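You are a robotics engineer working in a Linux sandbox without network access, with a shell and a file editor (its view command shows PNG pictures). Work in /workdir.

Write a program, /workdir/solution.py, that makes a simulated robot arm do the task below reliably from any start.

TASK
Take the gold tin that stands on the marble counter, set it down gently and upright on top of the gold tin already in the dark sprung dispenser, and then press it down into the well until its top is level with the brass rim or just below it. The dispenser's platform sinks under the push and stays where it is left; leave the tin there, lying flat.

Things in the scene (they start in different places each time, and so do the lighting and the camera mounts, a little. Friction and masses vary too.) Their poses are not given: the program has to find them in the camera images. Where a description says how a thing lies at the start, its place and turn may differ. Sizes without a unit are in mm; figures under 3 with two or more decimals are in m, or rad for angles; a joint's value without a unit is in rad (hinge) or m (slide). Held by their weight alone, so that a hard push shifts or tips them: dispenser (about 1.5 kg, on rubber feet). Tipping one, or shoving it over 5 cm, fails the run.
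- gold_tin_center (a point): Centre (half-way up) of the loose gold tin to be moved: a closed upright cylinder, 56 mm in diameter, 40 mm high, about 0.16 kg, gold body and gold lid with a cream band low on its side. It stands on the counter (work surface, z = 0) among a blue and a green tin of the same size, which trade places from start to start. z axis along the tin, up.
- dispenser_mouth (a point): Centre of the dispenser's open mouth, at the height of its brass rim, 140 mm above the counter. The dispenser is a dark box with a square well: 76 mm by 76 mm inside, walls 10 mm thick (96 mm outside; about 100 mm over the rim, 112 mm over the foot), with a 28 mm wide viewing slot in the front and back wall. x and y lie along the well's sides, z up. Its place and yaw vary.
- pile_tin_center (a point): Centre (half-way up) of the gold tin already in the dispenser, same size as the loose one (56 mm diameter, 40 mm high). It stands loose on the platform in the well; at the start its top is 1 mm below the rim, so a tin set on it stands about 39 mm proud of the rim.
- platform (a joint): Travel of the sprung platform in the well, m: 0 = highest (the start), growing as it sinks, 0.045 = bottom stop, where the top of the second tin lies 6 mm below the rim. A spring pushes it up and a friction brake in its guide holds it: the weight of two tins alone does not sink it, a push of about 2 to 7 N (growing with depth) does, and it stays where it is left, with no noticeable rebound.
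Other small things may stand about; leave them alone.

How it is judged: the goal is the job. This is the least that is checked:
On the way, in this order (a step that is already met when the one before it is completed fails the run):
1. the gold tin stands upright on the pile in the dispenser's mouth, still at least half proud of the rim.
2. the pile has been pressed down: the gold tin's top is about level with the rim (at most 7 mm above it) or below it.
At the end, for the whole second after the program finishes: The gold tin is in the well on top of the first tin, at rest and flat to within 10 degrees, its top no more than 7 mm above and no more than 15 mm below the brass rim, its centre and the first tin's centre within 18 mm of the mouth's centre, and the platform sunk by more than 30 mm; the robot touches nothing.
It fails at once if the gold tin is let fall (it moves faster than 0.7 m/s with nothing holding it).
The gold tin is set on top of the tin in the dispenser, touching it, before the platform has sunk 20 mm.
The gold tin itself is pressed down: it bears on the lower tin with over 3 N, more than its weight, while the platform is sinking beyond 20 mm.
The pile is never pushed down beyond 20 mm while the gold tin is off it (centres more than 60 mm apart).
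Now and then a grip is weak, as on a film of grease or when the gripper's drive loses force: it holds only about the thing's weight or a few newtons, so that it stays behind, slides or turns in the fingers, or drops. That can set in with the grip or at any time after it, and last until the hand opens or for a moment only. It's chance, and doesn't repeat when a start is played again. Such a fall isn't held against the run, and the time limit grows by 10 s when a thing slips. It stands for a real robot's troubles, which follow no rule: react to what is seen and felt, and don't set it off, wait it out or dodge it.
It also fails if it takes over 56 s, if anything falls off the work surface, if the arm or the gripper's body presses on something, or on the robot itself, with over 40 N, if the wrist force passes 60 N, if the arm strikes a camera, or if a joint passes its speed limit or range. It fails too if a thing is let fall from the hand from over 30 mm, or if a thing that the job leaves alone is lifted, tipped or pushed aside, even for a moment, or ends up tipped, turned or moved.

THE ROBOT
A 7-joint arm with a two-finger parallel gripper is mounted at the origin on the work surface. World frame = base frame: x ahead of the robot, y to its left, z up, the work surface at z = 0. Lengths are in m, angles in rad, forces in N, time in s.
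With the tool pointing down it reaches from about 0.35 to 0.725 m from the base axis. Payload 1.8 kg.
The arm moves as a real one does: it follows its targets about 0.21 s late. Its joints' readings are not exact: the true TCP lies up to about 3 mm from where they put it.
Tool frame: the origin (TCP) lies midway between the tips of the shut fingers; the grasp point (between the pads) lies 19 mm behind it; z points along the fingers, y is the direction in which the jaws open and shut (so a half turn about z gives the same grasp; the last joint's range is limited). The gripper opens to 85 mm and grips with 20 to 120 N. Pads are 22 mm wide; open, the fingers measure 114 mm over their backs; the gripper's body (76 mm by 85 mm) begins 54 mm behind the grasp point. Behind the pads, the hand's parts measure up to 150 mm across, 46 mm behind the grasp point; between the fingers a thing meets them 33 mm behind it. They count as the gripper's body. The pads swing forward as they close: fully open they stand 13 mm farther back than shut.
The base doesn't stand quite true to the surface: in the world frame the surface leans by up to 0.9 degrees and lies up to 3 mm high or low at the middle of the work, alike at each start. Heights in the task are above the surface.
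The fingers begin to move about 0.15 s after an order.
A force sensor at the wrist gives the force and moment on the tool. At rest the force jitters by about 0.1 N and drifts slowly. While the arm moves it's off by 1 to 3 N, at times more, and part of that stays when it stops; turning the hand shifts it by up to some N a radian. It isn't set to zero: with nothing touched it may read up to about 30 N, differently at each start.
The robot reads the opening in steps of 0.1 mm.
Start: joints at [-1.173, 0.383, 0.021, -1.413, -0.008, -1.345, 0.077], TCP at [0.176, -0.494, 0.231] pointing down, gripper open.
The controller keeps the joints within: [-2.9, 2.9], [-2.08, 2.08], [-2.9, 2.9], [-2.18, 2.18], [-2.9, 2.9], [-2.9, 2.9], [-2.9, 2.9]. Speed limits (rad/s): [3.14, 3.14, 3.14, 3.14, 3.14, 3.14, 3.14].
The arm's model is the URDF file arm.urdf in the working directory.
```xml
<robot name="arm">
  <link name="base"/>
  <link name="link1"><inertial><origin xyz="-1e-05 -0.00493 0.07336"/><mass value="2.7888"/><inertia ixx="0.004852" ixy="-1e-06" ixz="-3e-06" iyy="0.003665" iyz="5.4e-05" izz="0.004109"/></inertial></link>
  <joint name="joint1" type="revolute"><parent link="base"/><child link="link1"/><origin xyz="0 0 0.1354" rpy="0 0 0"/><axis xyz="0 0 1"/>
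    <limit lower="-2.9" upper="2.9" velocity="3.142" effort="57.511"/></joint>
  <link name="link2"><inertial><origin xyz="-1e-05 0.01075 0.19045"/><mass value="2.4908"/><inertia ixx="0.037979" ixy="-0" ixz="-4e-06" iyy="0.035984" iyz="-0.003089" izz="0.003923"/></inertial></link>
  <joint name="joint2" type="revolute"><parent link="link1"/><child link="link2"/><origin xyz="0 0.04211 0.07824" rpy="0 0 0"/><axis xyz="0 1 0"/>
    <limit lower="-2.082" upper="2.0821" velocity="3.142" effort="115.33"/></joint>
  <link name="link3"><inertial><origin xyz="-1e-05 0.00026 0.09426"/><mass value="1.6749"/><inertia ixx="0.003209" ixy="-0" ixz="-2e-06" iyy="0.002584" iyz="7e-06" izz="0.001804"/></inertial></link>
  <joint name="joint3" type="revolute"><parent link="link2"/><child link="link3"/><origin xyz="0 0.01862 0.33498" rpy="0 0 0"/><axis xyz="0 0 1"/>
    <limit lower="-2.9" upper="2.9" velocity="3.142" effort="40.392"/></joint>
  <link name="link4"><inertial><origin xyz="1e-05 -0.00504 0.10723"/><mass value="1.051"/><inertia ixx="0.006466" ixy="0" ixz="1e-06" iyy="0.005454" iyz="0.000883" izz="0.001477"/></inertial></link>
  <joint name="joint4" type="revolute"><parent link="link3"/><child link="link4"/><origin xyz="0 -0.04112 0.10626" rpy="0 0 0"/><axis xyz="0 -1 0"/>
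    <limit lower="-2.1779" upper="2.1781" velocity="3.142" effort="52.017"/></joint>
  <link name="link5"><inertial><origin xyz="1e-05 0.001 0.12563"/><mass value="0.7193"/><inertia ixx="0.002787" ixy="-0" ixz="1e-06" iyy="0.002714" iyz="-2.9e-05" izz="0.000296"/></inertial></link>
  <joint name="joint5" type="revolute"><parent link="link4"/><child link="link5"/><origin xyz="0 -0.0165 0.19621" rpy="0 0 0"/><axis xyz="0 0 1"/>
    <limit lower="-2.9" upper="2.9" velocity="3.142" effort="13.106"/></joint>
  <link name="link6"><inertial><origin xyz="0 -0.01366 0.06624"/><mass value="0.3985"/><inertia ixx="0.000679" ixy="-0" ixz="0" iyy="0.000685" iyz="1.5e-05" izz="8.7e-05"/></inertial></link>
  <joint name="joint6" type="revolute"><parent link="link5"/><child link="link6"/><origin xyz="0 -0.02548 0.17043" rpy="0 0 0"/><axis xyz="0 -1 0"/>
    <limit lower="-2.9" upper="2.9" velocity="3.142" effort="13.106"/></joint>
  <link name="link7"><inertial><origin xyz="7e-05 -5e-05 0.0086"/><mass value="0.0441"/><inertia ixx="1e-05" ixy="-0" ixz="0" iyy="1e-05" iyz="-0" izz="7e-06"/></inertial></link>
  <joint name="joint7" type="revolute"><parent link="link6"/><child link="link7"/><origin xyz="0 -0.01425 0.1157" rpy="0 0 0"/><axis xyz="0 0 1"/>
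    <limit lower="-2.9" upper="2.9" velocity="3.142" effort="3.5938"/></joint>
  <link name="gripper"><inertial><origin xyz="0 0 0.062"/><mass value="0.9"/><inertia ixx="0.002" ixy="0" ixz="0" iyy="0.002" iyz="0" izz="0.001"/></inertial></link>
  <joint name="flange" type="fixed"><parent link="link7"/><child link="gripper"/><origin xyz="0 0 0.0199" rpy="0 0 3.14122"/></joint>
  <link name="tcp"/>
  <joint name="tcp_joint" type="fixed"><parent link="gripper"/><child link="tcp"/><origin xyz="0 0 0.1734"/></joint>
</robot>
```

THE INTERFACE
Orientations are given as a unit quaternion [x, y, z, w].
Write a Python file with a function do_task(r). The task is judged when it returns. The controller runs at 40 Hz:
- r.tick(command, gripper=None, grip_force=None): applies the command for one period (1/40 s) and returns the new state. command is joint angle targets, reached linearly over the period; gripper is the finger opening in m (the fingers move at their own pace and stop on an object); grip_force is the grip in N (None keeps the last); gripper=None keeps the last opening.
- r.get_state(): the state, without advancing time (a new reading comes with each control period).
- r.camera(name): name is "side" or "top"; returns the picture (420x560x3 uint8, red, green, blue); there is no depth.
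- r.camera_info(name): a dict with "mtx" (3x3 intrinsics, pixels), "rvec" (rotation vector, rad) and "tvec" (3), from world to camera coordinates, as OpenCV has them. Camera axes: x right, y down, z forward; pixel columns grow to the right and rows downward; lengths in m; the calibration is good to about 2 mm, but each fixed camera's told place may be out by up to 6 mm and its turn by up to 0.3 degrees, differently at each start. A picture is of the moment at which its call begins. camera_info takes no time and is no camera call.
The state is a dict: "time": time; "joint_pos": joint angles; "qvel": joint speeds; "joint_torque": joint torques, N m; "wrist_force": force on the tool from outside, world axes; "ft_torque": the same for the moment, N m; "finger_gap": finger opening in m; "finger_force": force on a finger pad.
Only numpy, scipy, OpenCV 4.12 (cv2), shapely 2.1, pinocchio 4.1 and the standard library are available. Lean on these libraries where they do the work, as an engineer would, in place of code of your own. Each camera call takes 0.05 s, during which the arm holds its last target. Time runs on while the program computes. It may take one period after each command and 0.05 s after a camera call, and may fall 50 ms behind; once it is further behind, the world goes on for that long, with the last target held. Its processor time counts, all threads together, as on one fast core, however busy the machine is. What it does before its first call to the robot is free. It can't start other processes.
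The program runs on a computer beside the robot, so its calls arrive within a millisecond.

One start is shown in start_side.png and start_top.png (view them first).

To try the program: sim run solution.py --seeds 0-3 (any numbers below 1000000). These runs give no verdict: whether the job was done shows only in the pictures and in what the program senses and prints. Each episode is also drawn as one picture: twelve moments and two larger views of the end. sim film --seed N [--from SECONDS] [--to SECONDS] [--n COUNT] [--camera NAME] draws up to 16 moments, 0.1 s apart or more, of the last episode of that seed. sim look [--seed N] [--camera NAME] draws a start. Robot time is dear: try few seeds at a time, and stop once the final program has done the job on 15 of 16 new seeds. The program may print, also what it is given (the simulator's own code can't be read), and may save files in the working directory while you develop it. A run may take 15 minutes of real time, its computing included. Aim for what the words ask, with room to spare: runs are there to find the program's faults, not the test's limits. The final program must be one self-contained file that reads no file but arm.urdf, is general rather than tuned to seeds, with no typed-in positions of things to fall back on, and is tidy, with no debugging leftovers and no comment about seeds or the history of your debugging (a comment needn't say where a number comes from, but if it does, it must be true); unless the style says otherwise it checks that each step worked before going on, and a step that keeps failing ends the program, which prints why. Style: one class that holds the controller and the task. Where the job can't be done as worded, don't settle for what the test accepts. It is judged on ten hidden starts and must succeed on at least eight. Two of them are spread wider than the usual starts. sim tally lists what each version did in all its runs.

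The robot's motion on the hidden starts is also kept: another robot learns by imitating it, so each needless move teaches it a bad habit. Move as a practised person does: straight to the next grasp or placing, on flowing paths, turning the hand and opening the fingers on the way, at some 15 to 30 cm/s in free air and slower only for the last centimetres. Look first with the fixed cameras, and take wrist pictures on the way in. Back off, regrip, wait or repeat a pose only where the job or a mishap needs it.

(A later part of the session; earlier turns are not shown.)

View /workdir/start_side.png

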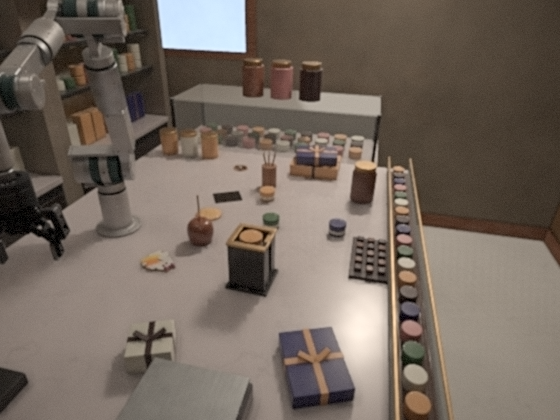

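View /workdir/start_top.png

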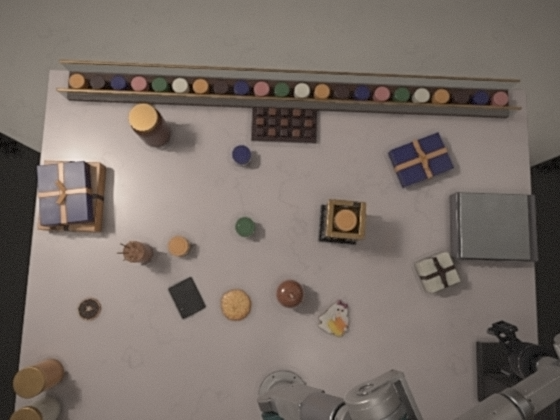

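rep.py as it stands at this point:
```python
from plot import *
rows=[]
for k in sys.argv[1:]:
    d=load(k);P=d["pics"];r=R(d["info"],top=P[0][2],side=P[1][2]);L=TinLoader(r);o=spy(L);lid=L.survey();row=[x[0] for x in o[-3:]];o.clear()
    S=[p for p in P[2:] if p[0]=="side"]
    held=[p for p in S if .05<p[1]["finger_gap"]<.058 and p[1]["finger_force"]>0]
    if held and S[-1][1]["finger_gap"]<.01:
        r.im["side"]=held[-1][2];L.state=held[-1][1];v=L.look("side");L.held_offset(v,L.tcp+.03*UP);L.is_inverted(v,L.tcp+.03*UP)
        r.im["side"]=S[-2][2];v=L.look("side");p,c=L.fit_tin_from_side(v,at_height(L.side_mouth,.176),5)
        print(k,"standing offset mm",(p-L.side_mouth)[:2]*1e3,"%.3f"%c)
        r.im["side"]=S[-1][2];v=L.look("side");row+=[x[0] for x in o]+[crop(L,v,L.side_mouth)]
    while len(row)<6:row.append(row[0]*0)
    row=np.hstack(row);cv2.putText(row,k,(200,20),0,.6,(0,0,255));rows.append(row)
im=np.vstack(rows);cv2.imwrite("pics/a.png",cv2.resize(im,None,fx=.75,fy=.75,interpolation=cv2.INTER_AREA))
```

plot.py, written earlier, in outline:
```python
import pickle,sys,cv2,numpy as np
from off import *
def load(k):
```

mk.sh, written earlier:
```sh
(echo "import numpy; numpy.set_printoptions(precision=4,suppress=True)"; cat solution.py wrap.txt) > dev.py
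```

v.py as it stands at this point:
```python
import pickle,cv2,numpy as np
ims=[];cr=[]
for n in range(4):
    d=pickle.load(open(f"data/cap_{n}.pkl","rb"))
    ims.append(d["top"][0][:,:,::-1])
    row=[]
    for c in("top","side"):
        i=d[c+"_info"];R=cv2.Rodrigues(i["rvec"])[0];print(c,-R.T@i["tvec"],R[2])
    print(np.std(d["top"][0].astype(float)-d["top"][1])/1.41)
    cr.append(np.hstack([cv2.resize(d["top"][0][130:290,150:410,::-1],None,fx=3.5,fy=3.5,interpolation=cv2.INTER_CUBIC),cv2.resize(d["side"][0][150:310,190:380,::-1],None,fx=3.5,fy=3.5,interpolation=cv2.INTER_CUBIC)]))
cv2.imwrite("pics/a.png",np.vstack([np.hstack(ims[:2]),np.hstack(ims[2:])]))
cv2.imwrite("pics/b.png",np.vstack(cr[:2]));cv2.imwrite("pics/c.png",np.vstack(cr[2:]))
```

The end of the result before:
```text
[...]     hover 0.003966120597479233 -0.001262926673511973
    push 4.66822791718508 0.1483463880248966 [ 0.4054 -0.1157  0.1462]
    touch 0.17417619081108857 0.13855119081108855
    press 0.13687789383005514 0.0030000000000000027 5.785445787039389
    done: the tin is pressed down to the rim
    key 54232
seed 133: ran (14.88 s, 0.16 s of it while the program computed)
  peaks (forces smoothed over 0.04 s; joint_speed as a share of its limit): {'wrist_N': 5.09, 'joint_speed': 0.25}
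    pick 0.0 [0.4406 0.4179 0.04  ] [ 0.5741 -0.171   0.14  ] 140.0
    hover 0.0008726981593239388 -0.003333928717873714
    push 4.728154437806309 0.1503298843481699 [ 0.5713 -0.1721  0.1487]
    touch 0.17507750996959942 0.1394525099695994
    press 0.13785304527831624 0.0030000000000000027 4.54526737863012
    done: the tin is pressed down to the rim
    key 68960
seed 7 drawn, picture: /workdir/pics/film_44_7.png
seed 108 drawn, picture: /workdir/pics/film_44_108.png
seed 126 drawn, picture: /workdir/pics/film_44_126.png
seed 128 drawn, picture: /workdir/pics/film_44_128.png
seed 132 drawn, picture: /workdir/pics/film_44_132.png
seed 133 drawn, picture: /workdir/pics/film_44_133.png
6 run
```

```bash
cd /workdir; python rep.py 38629 29581 43547 31259 54232 68960 | grep standing; cp solution.py v2_dev.py; sed -i '/# DEV$/d' solution.py; grep -n -i -e "DEV" -e print -e seed solution.py; awk 'length>120' solution.py; python -m py_compile solution.py
```

View /workdir/pics/film_44_133.png

```text
38629 standing offset mm [0.1019 3.8527] 0.089
29581 standing offset mm [-1.1288  3.6966] 0.089
43547 standing offset mm [-1.5148 -0.4173] 0.097
31259 standing offset mm [1.6684 1.5434] 0.075
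54232 standing offset mm [-1.6242  1.2521] 0.065
68960 standing offset mm [-1.8364  3.4966] 0.036
611:            print("the tin came down on the rim: shifting it")
777:                print(mishap)
790:        print("done: the tin is pressed down to the rim")
792:        print(f"stopped: {failure}")
```

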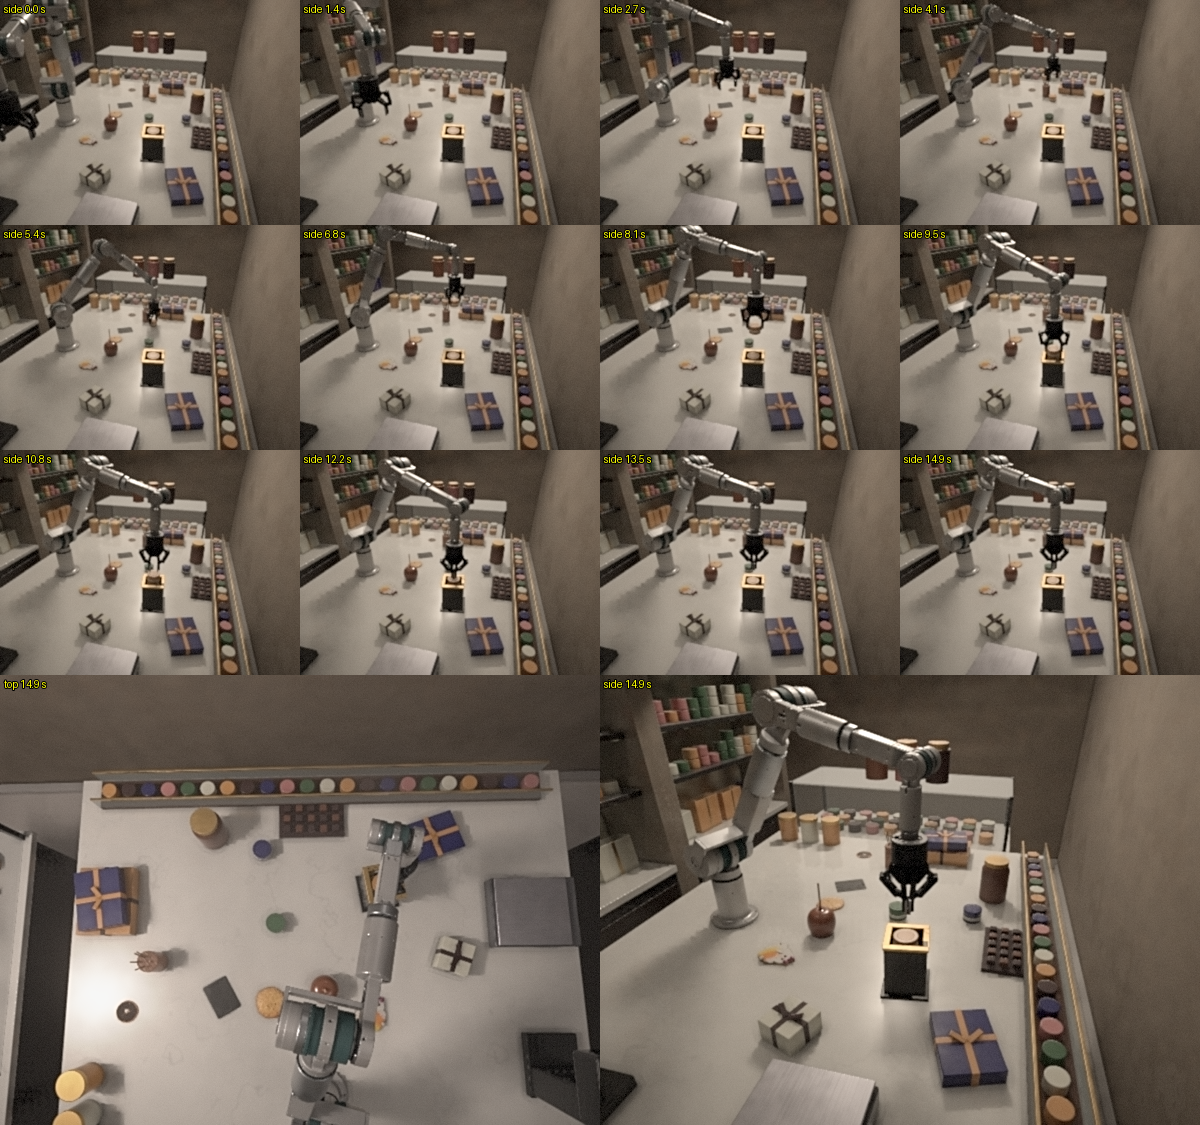

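```bash
cd /workdir; sim run solution.py --seeds 5000-5007 | grep -v printed
```

```text
seed 5000: ran (17.02 s, 0.17 s of it while the program computed)
  peaks (forces smoothed over 0.04 s; joint_speed as a share of its limit): {'wrist_N': 5.26, 'joint_speed': 0.26}
    the tin slipped out of the fingers
    done: the tin is pressed down to the rim
seed 5001: ran (12.47 s, 0.14 s of it while the program computed)
  peaks (forces smoothed over 0.04 s; joint_speed as a share of its limit): {'wrist_N': 5.12, 'joint_speed': 0.25}
    done: the tin is pressed down to the rim
seed 5002: ran (14.75 s, 0.17 s of it while the program computed)
  peaks (forces smoothed over 0.04 s; joint_speed as a share of its limit): {'wrist_N': 5.63, 'joint_speed': 0.27}
    done: the tin is pressed down to the rim
seed 5003: ran (15.62 s, 0.14 s of it while the program computed)
  peaks (forces smoothed over 0.04 s; joint_speed as a share of its limit): {'wrist_N': 5.62, 'joint_speed': 0.27}
    the tin slipped out of the fingers
    done: the tin is pressed down to the rim
seed 5004: ran (13.05 s, 0.1 s of it while the program computed)
  peaks (forces smoothed over 0.04 s; joint_speed as a share of its limit): {'wrist_N': 5.39, 'joint_speed': 0.22}
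    done: the tin is pressed down to the rim
seed 5005: ran (16.32 s, 0.12 s of it while the program computed)
  peaks (forces smoothed over 0.04 s; joint_speed as a share of its limit): {'wrist_N': 6.03, 'joint_speed': 0.26}
    the tin slipped out of the fingers
    done: the tin is pressed down to the rim
seed 5006: ran (13.02 s, 0.12 s of it while the program computed)
  peaks (forces smoothed over 0.04 s; joint_speed as a share of its limit): {'wrist_N': 5.41, 'joint_speed': 0.29}
    done: the tin is pressed down to the rim
seed 5007: ran (13.27 s, 0.15 s of it while the program computed)
  peaks (forces smoothed over 0.04 s; joint_speed as a share of its limit): {'wrist_N': 5.34, 'joint_speed': 0.25}
    done: the tin is pressed down to the rim
seed 5000 drawn, picture: /workdir/pics/film_52_5000.png
seed 5001 drawn, picture: /workdir/pics/film_52_5001.png
seed 5002 drawn, picture: /workdir/pics/film_52_5002.png
seed 5003 drawn, picture: /workdir/pics/film_52_5003.png
seed 5004 drawn, picture: /workdir/pics/film_52_5004.png
seed 5005 drawn, picture: /workdir/pics/film_52_5005.png
seed 5006 drawn, picture: /workdir/pics/film_52_5006.png
seed 5007 drawn, picture: /workdir/pics/film_52_5007.png
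8 run
```

```bash
cd /workdir; sim run solution.py --seeds 5008-5015 | grep -v -e printed -e drawn; python - <<'E'
import cv2,glob,numpy as np
t=[]
for s in range(5000,5016):
    im=cv2.imread(glob.glob(f"pics/film_*_{s}.png")[0]);c=cv2.resize(im[830:1050,790:1030],None,fx=1.8,fy=1.8,interpolation=cv2.INTER_CUBIC);cv2.putText(c,str(s),(5,20),0,.7,(0,0,255),2);t.append(c)
cv2.imwrite("pics/a.png",np.vstack([np.hstack(t[i:i+4]) for i in range(0,16,4)]))
E
```

View /workdir/pics/a.png

```text
seed 5008: ran (12.68 s, 0.13 s of it while the program computed)
  peaks (forces smoothed over 0.04 s; joint_speed as a share of its limit): {'wrist_N': 5.22, 'joint_speed': 0.26}
    done: the tin is pressed down to the rim
seed 5009: ran (12.98 s, 0.16 s of it while the program computed)
  peaks (forces smoothed over 0.04 s; joint_speed as a share of its limit): {'wrist_N': 5.58, 'joint_speed': 0.24}
    done: the tin is pressed down to the rim
seed 5010: ran (13.59 s, 0.14 s of it while the program computed)
  peaks (forces smoothed over 0.04 s; joint_speed as a share of its limit): {'wrist_N': 5.43, 'joint_speed': 0.26}
    done: the tin is pressed down to the rim
seed 5011: ran (13.25 s, 0.15 s of it while the program computed)
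  peaks (forces smoothed over 0.04 s; joint_speed as a share of its limit): {'wrist_N': 5.41, 'joint_speed': 0.27}
    done: the tin is pressed down to the rim
seed 5012: ran (12.66 s, 0.16 s of it while the program computed)
  peaks (forces smoothed over 0.04 s; joint_speed as a share of its limit): {'wrist_N': 5.41, 'joint_speed': 0.24}
    done: the tin is pressed down to the rim
seed 5013: ran (13.08 s, 0.11 s of it while the program computed)
  peaks (forces smoothed over 0.04 s; joint_speed as a share of its limit): {'wrist_N': 5.61, 'joint_speed': 0.27}
    done: the tin is pressed down to the rim
seed 5014: ran (12.97 s, 0.15 s of it while the program computed)
  peaks (forces smoothed over 0.04 s; joint_speed as a share of its limit): {'wrist_N': 5.6, 'joint_speed': 0.23}
    done: the tin is pressed down to the rim
seed 5015: ran (13.35 s, 0.15 s of it while the program computed)
  peaks (forces smoothed over 0.04 s; joint_speed as a share of its limit): {'wrist_N': 5.49, 'joint_speed': 0.23}
    done: the tin is pressed down to the rim
8 run
```

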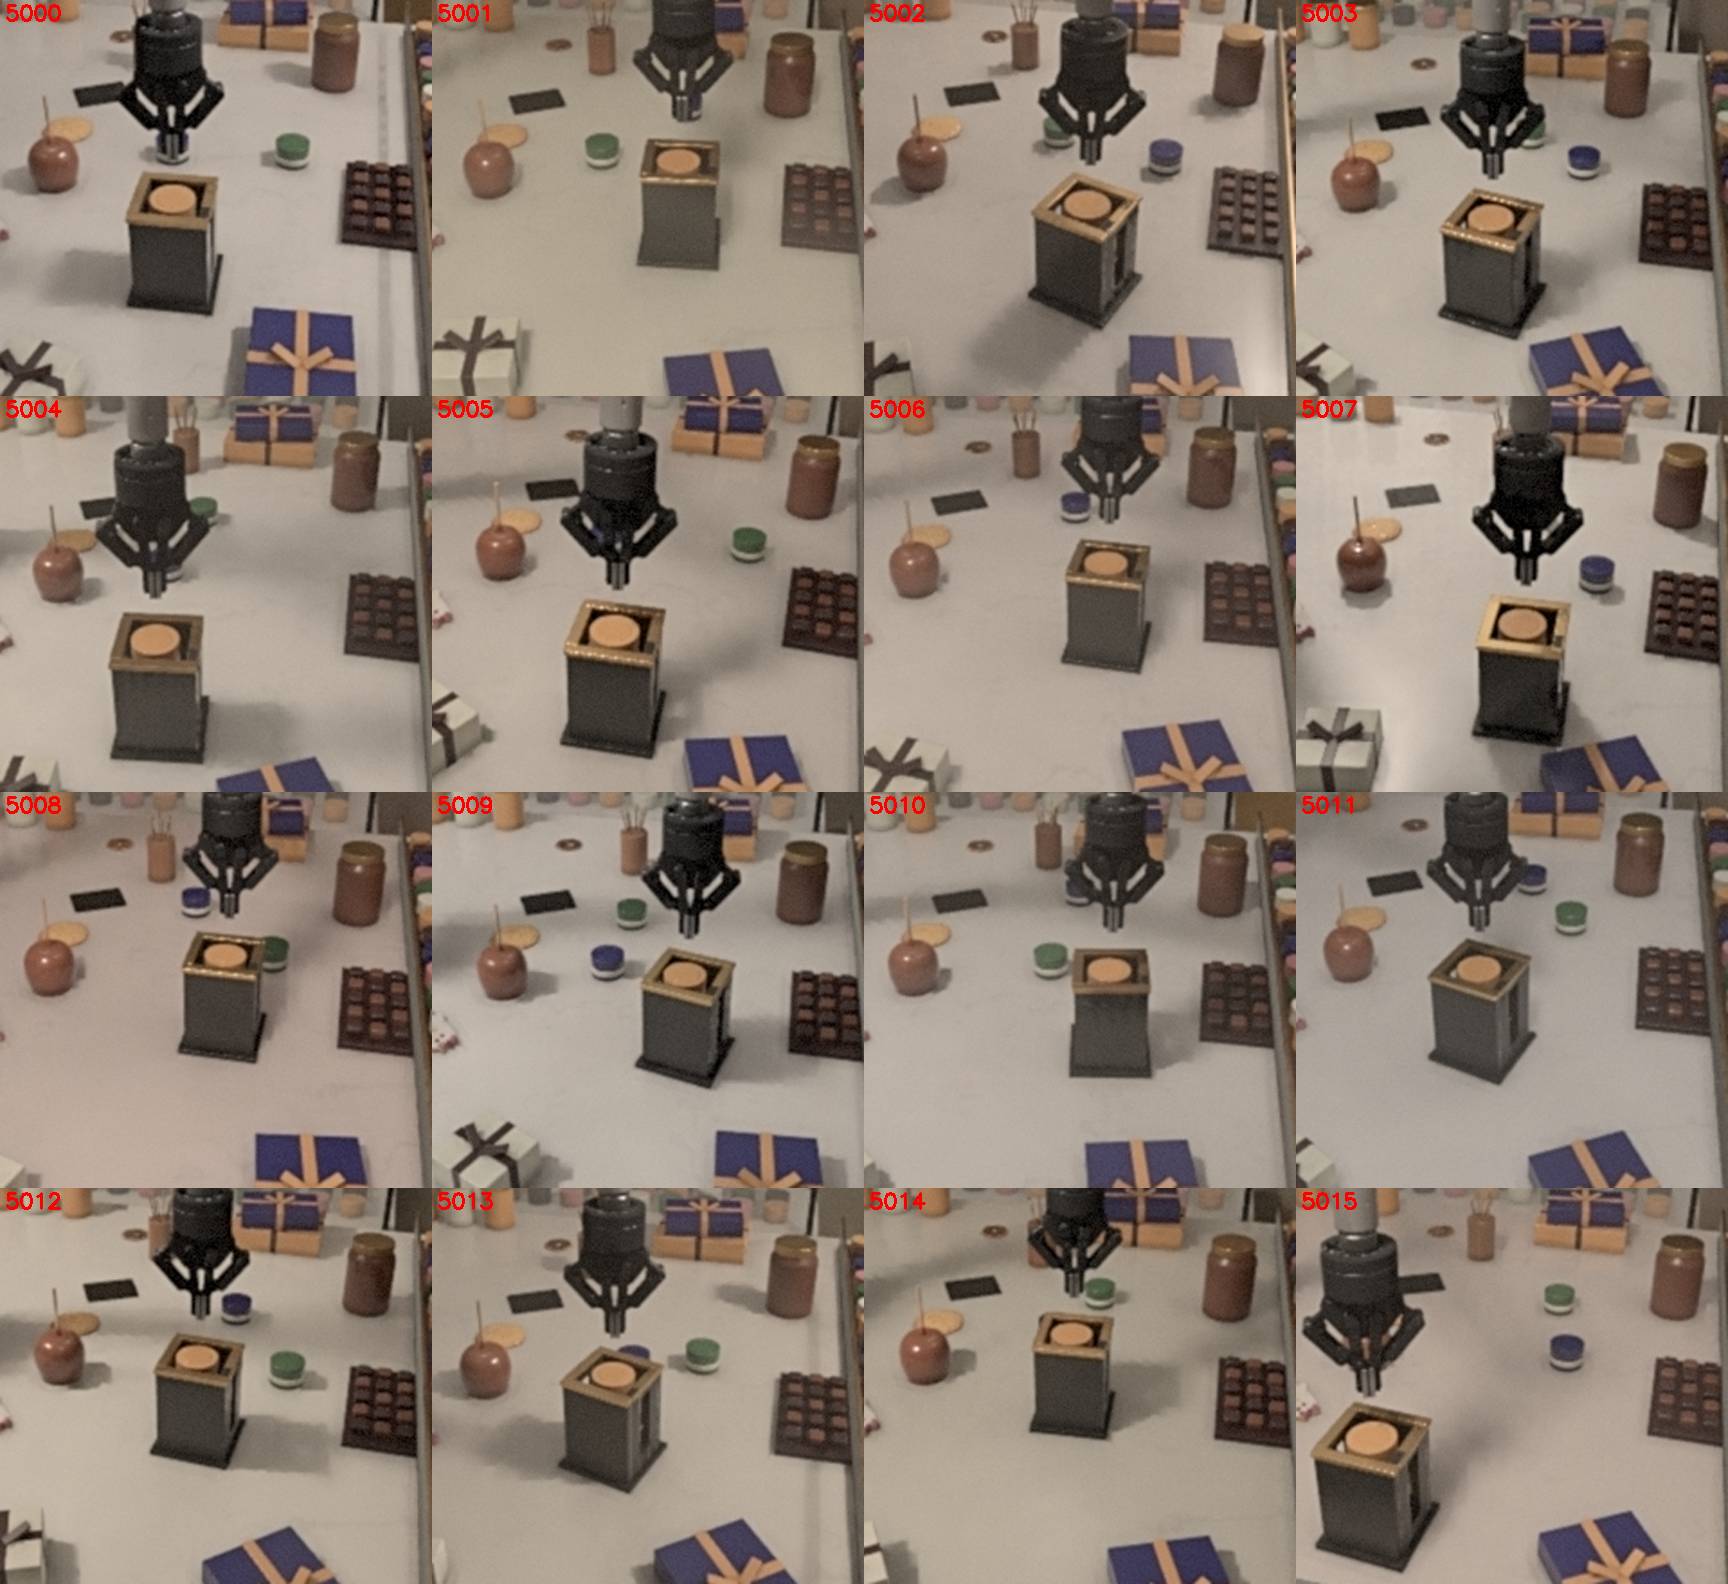

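```bash
cd /workdir; for s in 5000 5003 5005; do sim film --seed $s --from 4.6 --to 8.4 --n 12; done; sim tally | tail -15; python - <<'E'
from plot import *
ims=[cv2.imread(glob.glob(f"pics/part_*_{s}.png")[0]) for s in (5000,5003,5005)]
rows=[]
for im in ims:
    t=[im[225*(i//4)+30:225*(i//4)+140,300*(i%4)+110:300*(i%4)+210] for i in range(12)]
    t=[cv2.resize(x,None,fx=2.6,fy=2.6,interpolation=cv2.INTER_CUBIC) for x in t];rows+=[np.hstack(t[:6]),np.hstack(t[6:])]
cv2.imwrite("pics/a.png",np.vstack(rows))
d=load(42566);P=d["pics"]
class RR(R):
    gap=.055;qs=[]
    def tick(s,q,op,g):
        s.qs.append(q);z=L.pose(q).translation[2]
        return dict(joint_pos=q,wrist_force=np.array([0,0,4000*max(0,(.021 if L.carrying and L.lean@L.lean>.1 else .010)-z)]),finger_gap=max(op,.055),finger_force=40.*(op<.055),ft_torque=np.zeros(3))
r=RR(d["info"],top=P[0][2],side=P[1][2]);L=TinLoader(r);lid=L.survey();L.state["ft_torque"]=np.zeros(3);L.pick(lid,L.choose_jaw(lid));L.stand_up(-UP)
print("ok",len(r.qs)/40,abs(np.diff(r.qs,axis=0)).max(0)*40)
E
```

View /workdir/pics/a.png

```text
picture: /workdir/pics/part_3_5000.png
picture: /workdir/pics/part_4_5003.png
picture: /workdir/pics/part_5_5005.png
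version 1, cap.py: 16 runs, on seeds 0-3,200-211; peak wrist force 0 N, highest fall 0 mm, largest shift of a thing to be left alone 0 mm
version 2, dev.py: 2 runs, on seeds 0-1; peak wrist force 22 N, highest fall 0 mm, largest shift of a thing to be left alone 0 mm
version 3, dev.py: 4 runs, on seeds 102,110,121,129; peak wrist force 32 N, highest fall 0 mm, largest shift of a thing to be left alone 0 mm
version 4, dev.py: 8 runs, on seeds 2-8,102; peak wrist force 6 N, highest fall 0 mm, largest shift of a thing to be left alone 0 mm
version 5, dev.py: 6 runs, on seeds 2-7; peak wrist force 30 N, highest fall 161 mm, largest shift of a thing to be left alone 0 mm
version 6, dev.py: 2 runs, on seeds 3-4; peak wrist force 14 N, highest fall 151 mm, largest shift of a thing to be left alone 0 mm
version 7, dev.py: 6 runs, on seeds 7,108,126,128,132-133; peak wrist force 8 N, highest fall 0 mm, largest shift of a thing to be left alone 0 mm
version 8, solution.py as it stands: 16 runs, on seeds 5000-5015; peak wrist force 6 N, highest fall 0 mm, largest shift of a thing to be left alone 0 mm
ok 20.975 [0.652  0.3989 0.0044 0.4477 1.4476 0.6794 1.5517]
```

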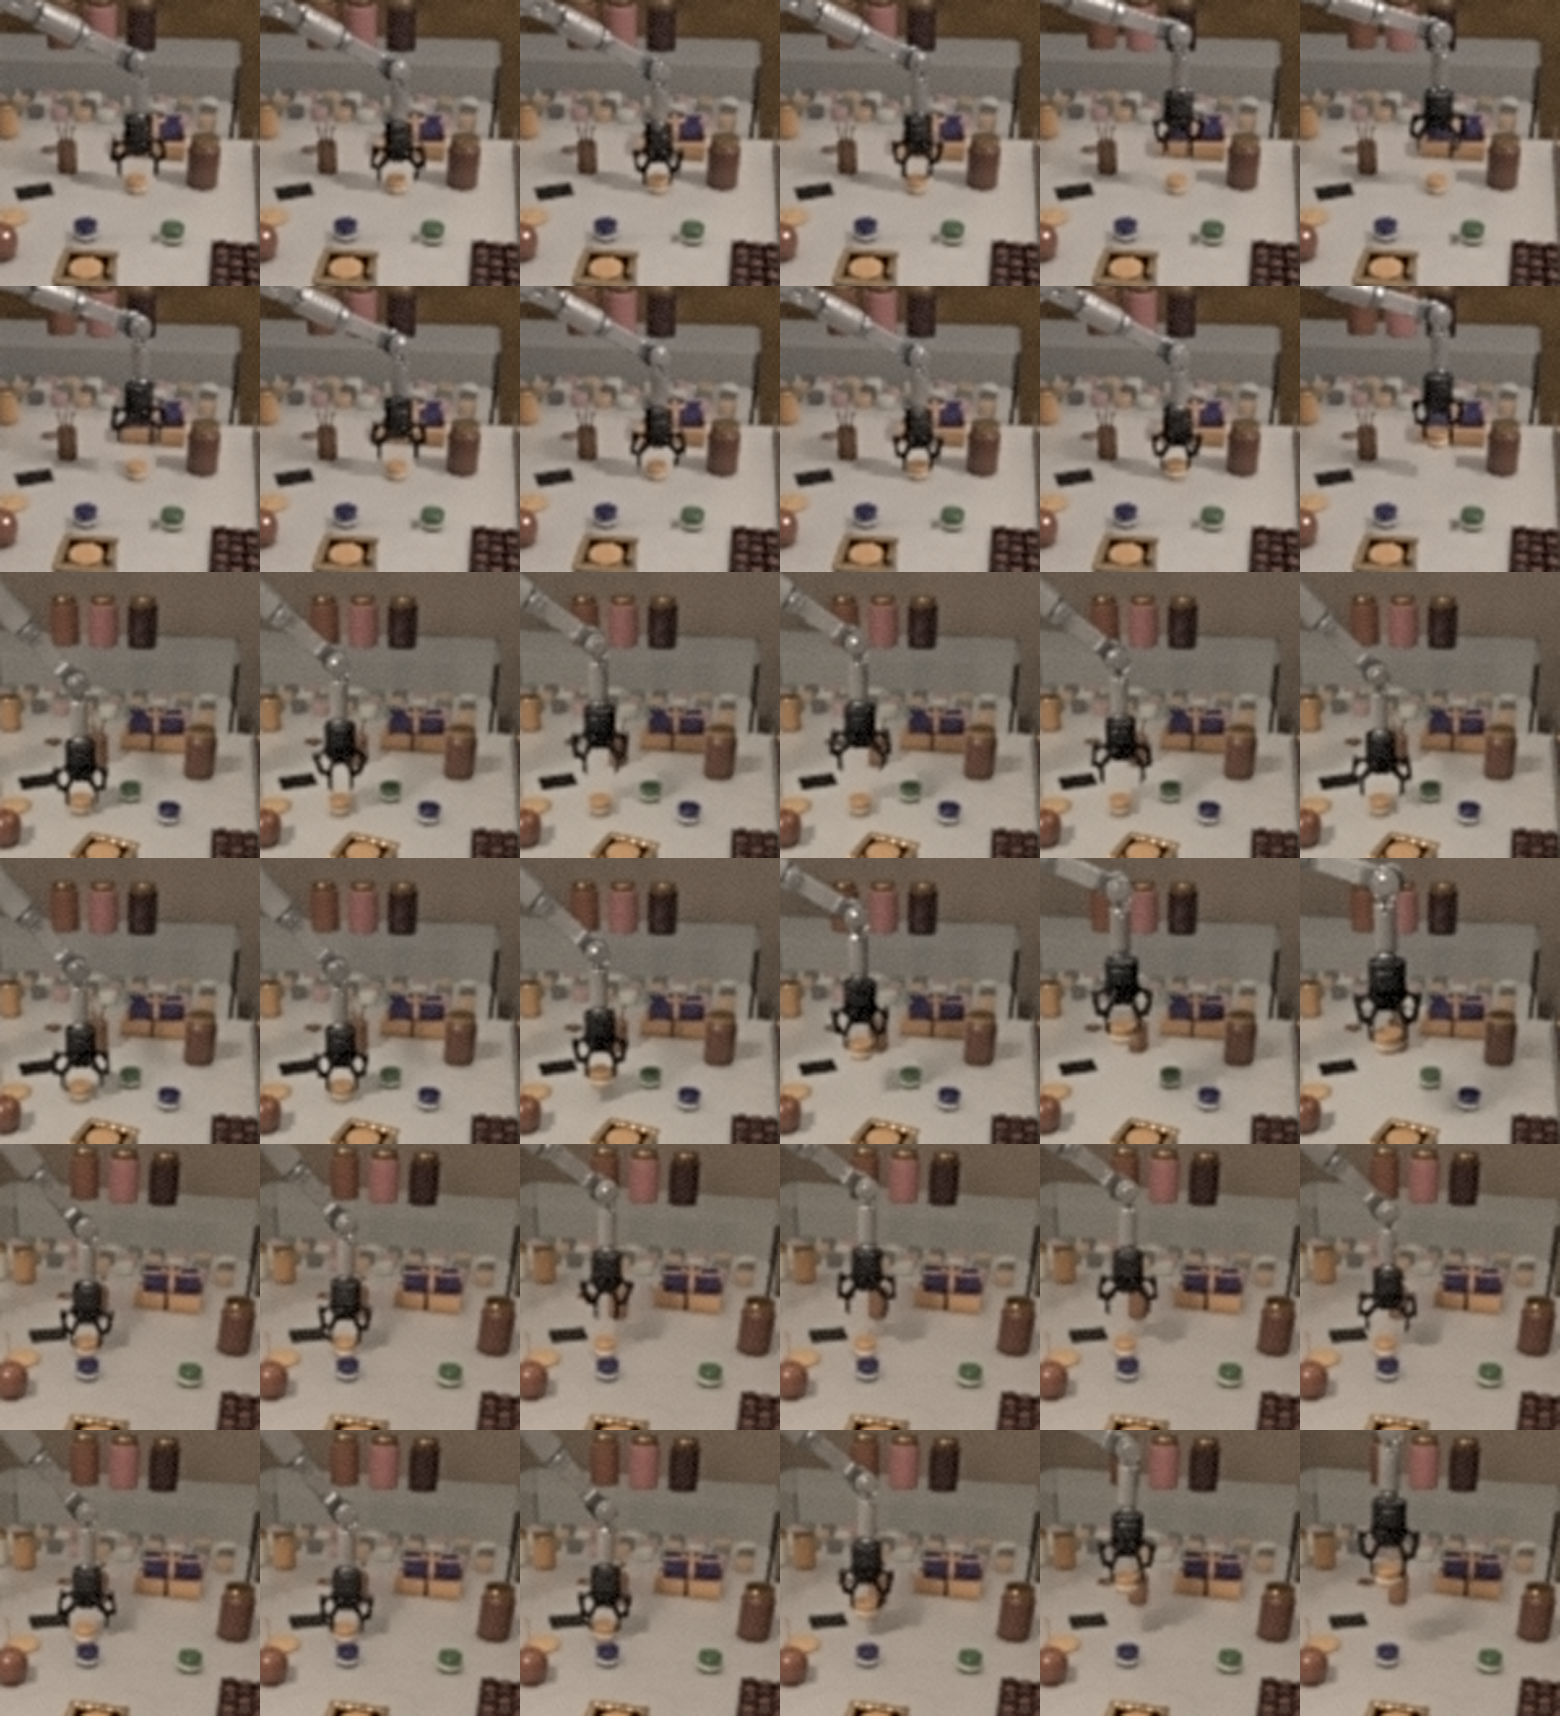

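```bash
cd /workdir; mkdir -p dev && mv cap.py caps.py dev.py inj.txt looks.py mk.sh modes.txt off.py percep.py plot.py rep.py v.py v1.py v2.py v2_dev.py wrap.txt data dev/; rm -rf __pycache__; ls; sim tally | tail -1
```

```text
arm.urdf
dev
pics
solution.py
start_side.png
start_top.png
version 8, solution.py as it stands: 16 runs, on seeds 5000-5015; peak wrist force 6 N, highest fall 0 mm, largest shift of a thing to be left alone 0 mm
```

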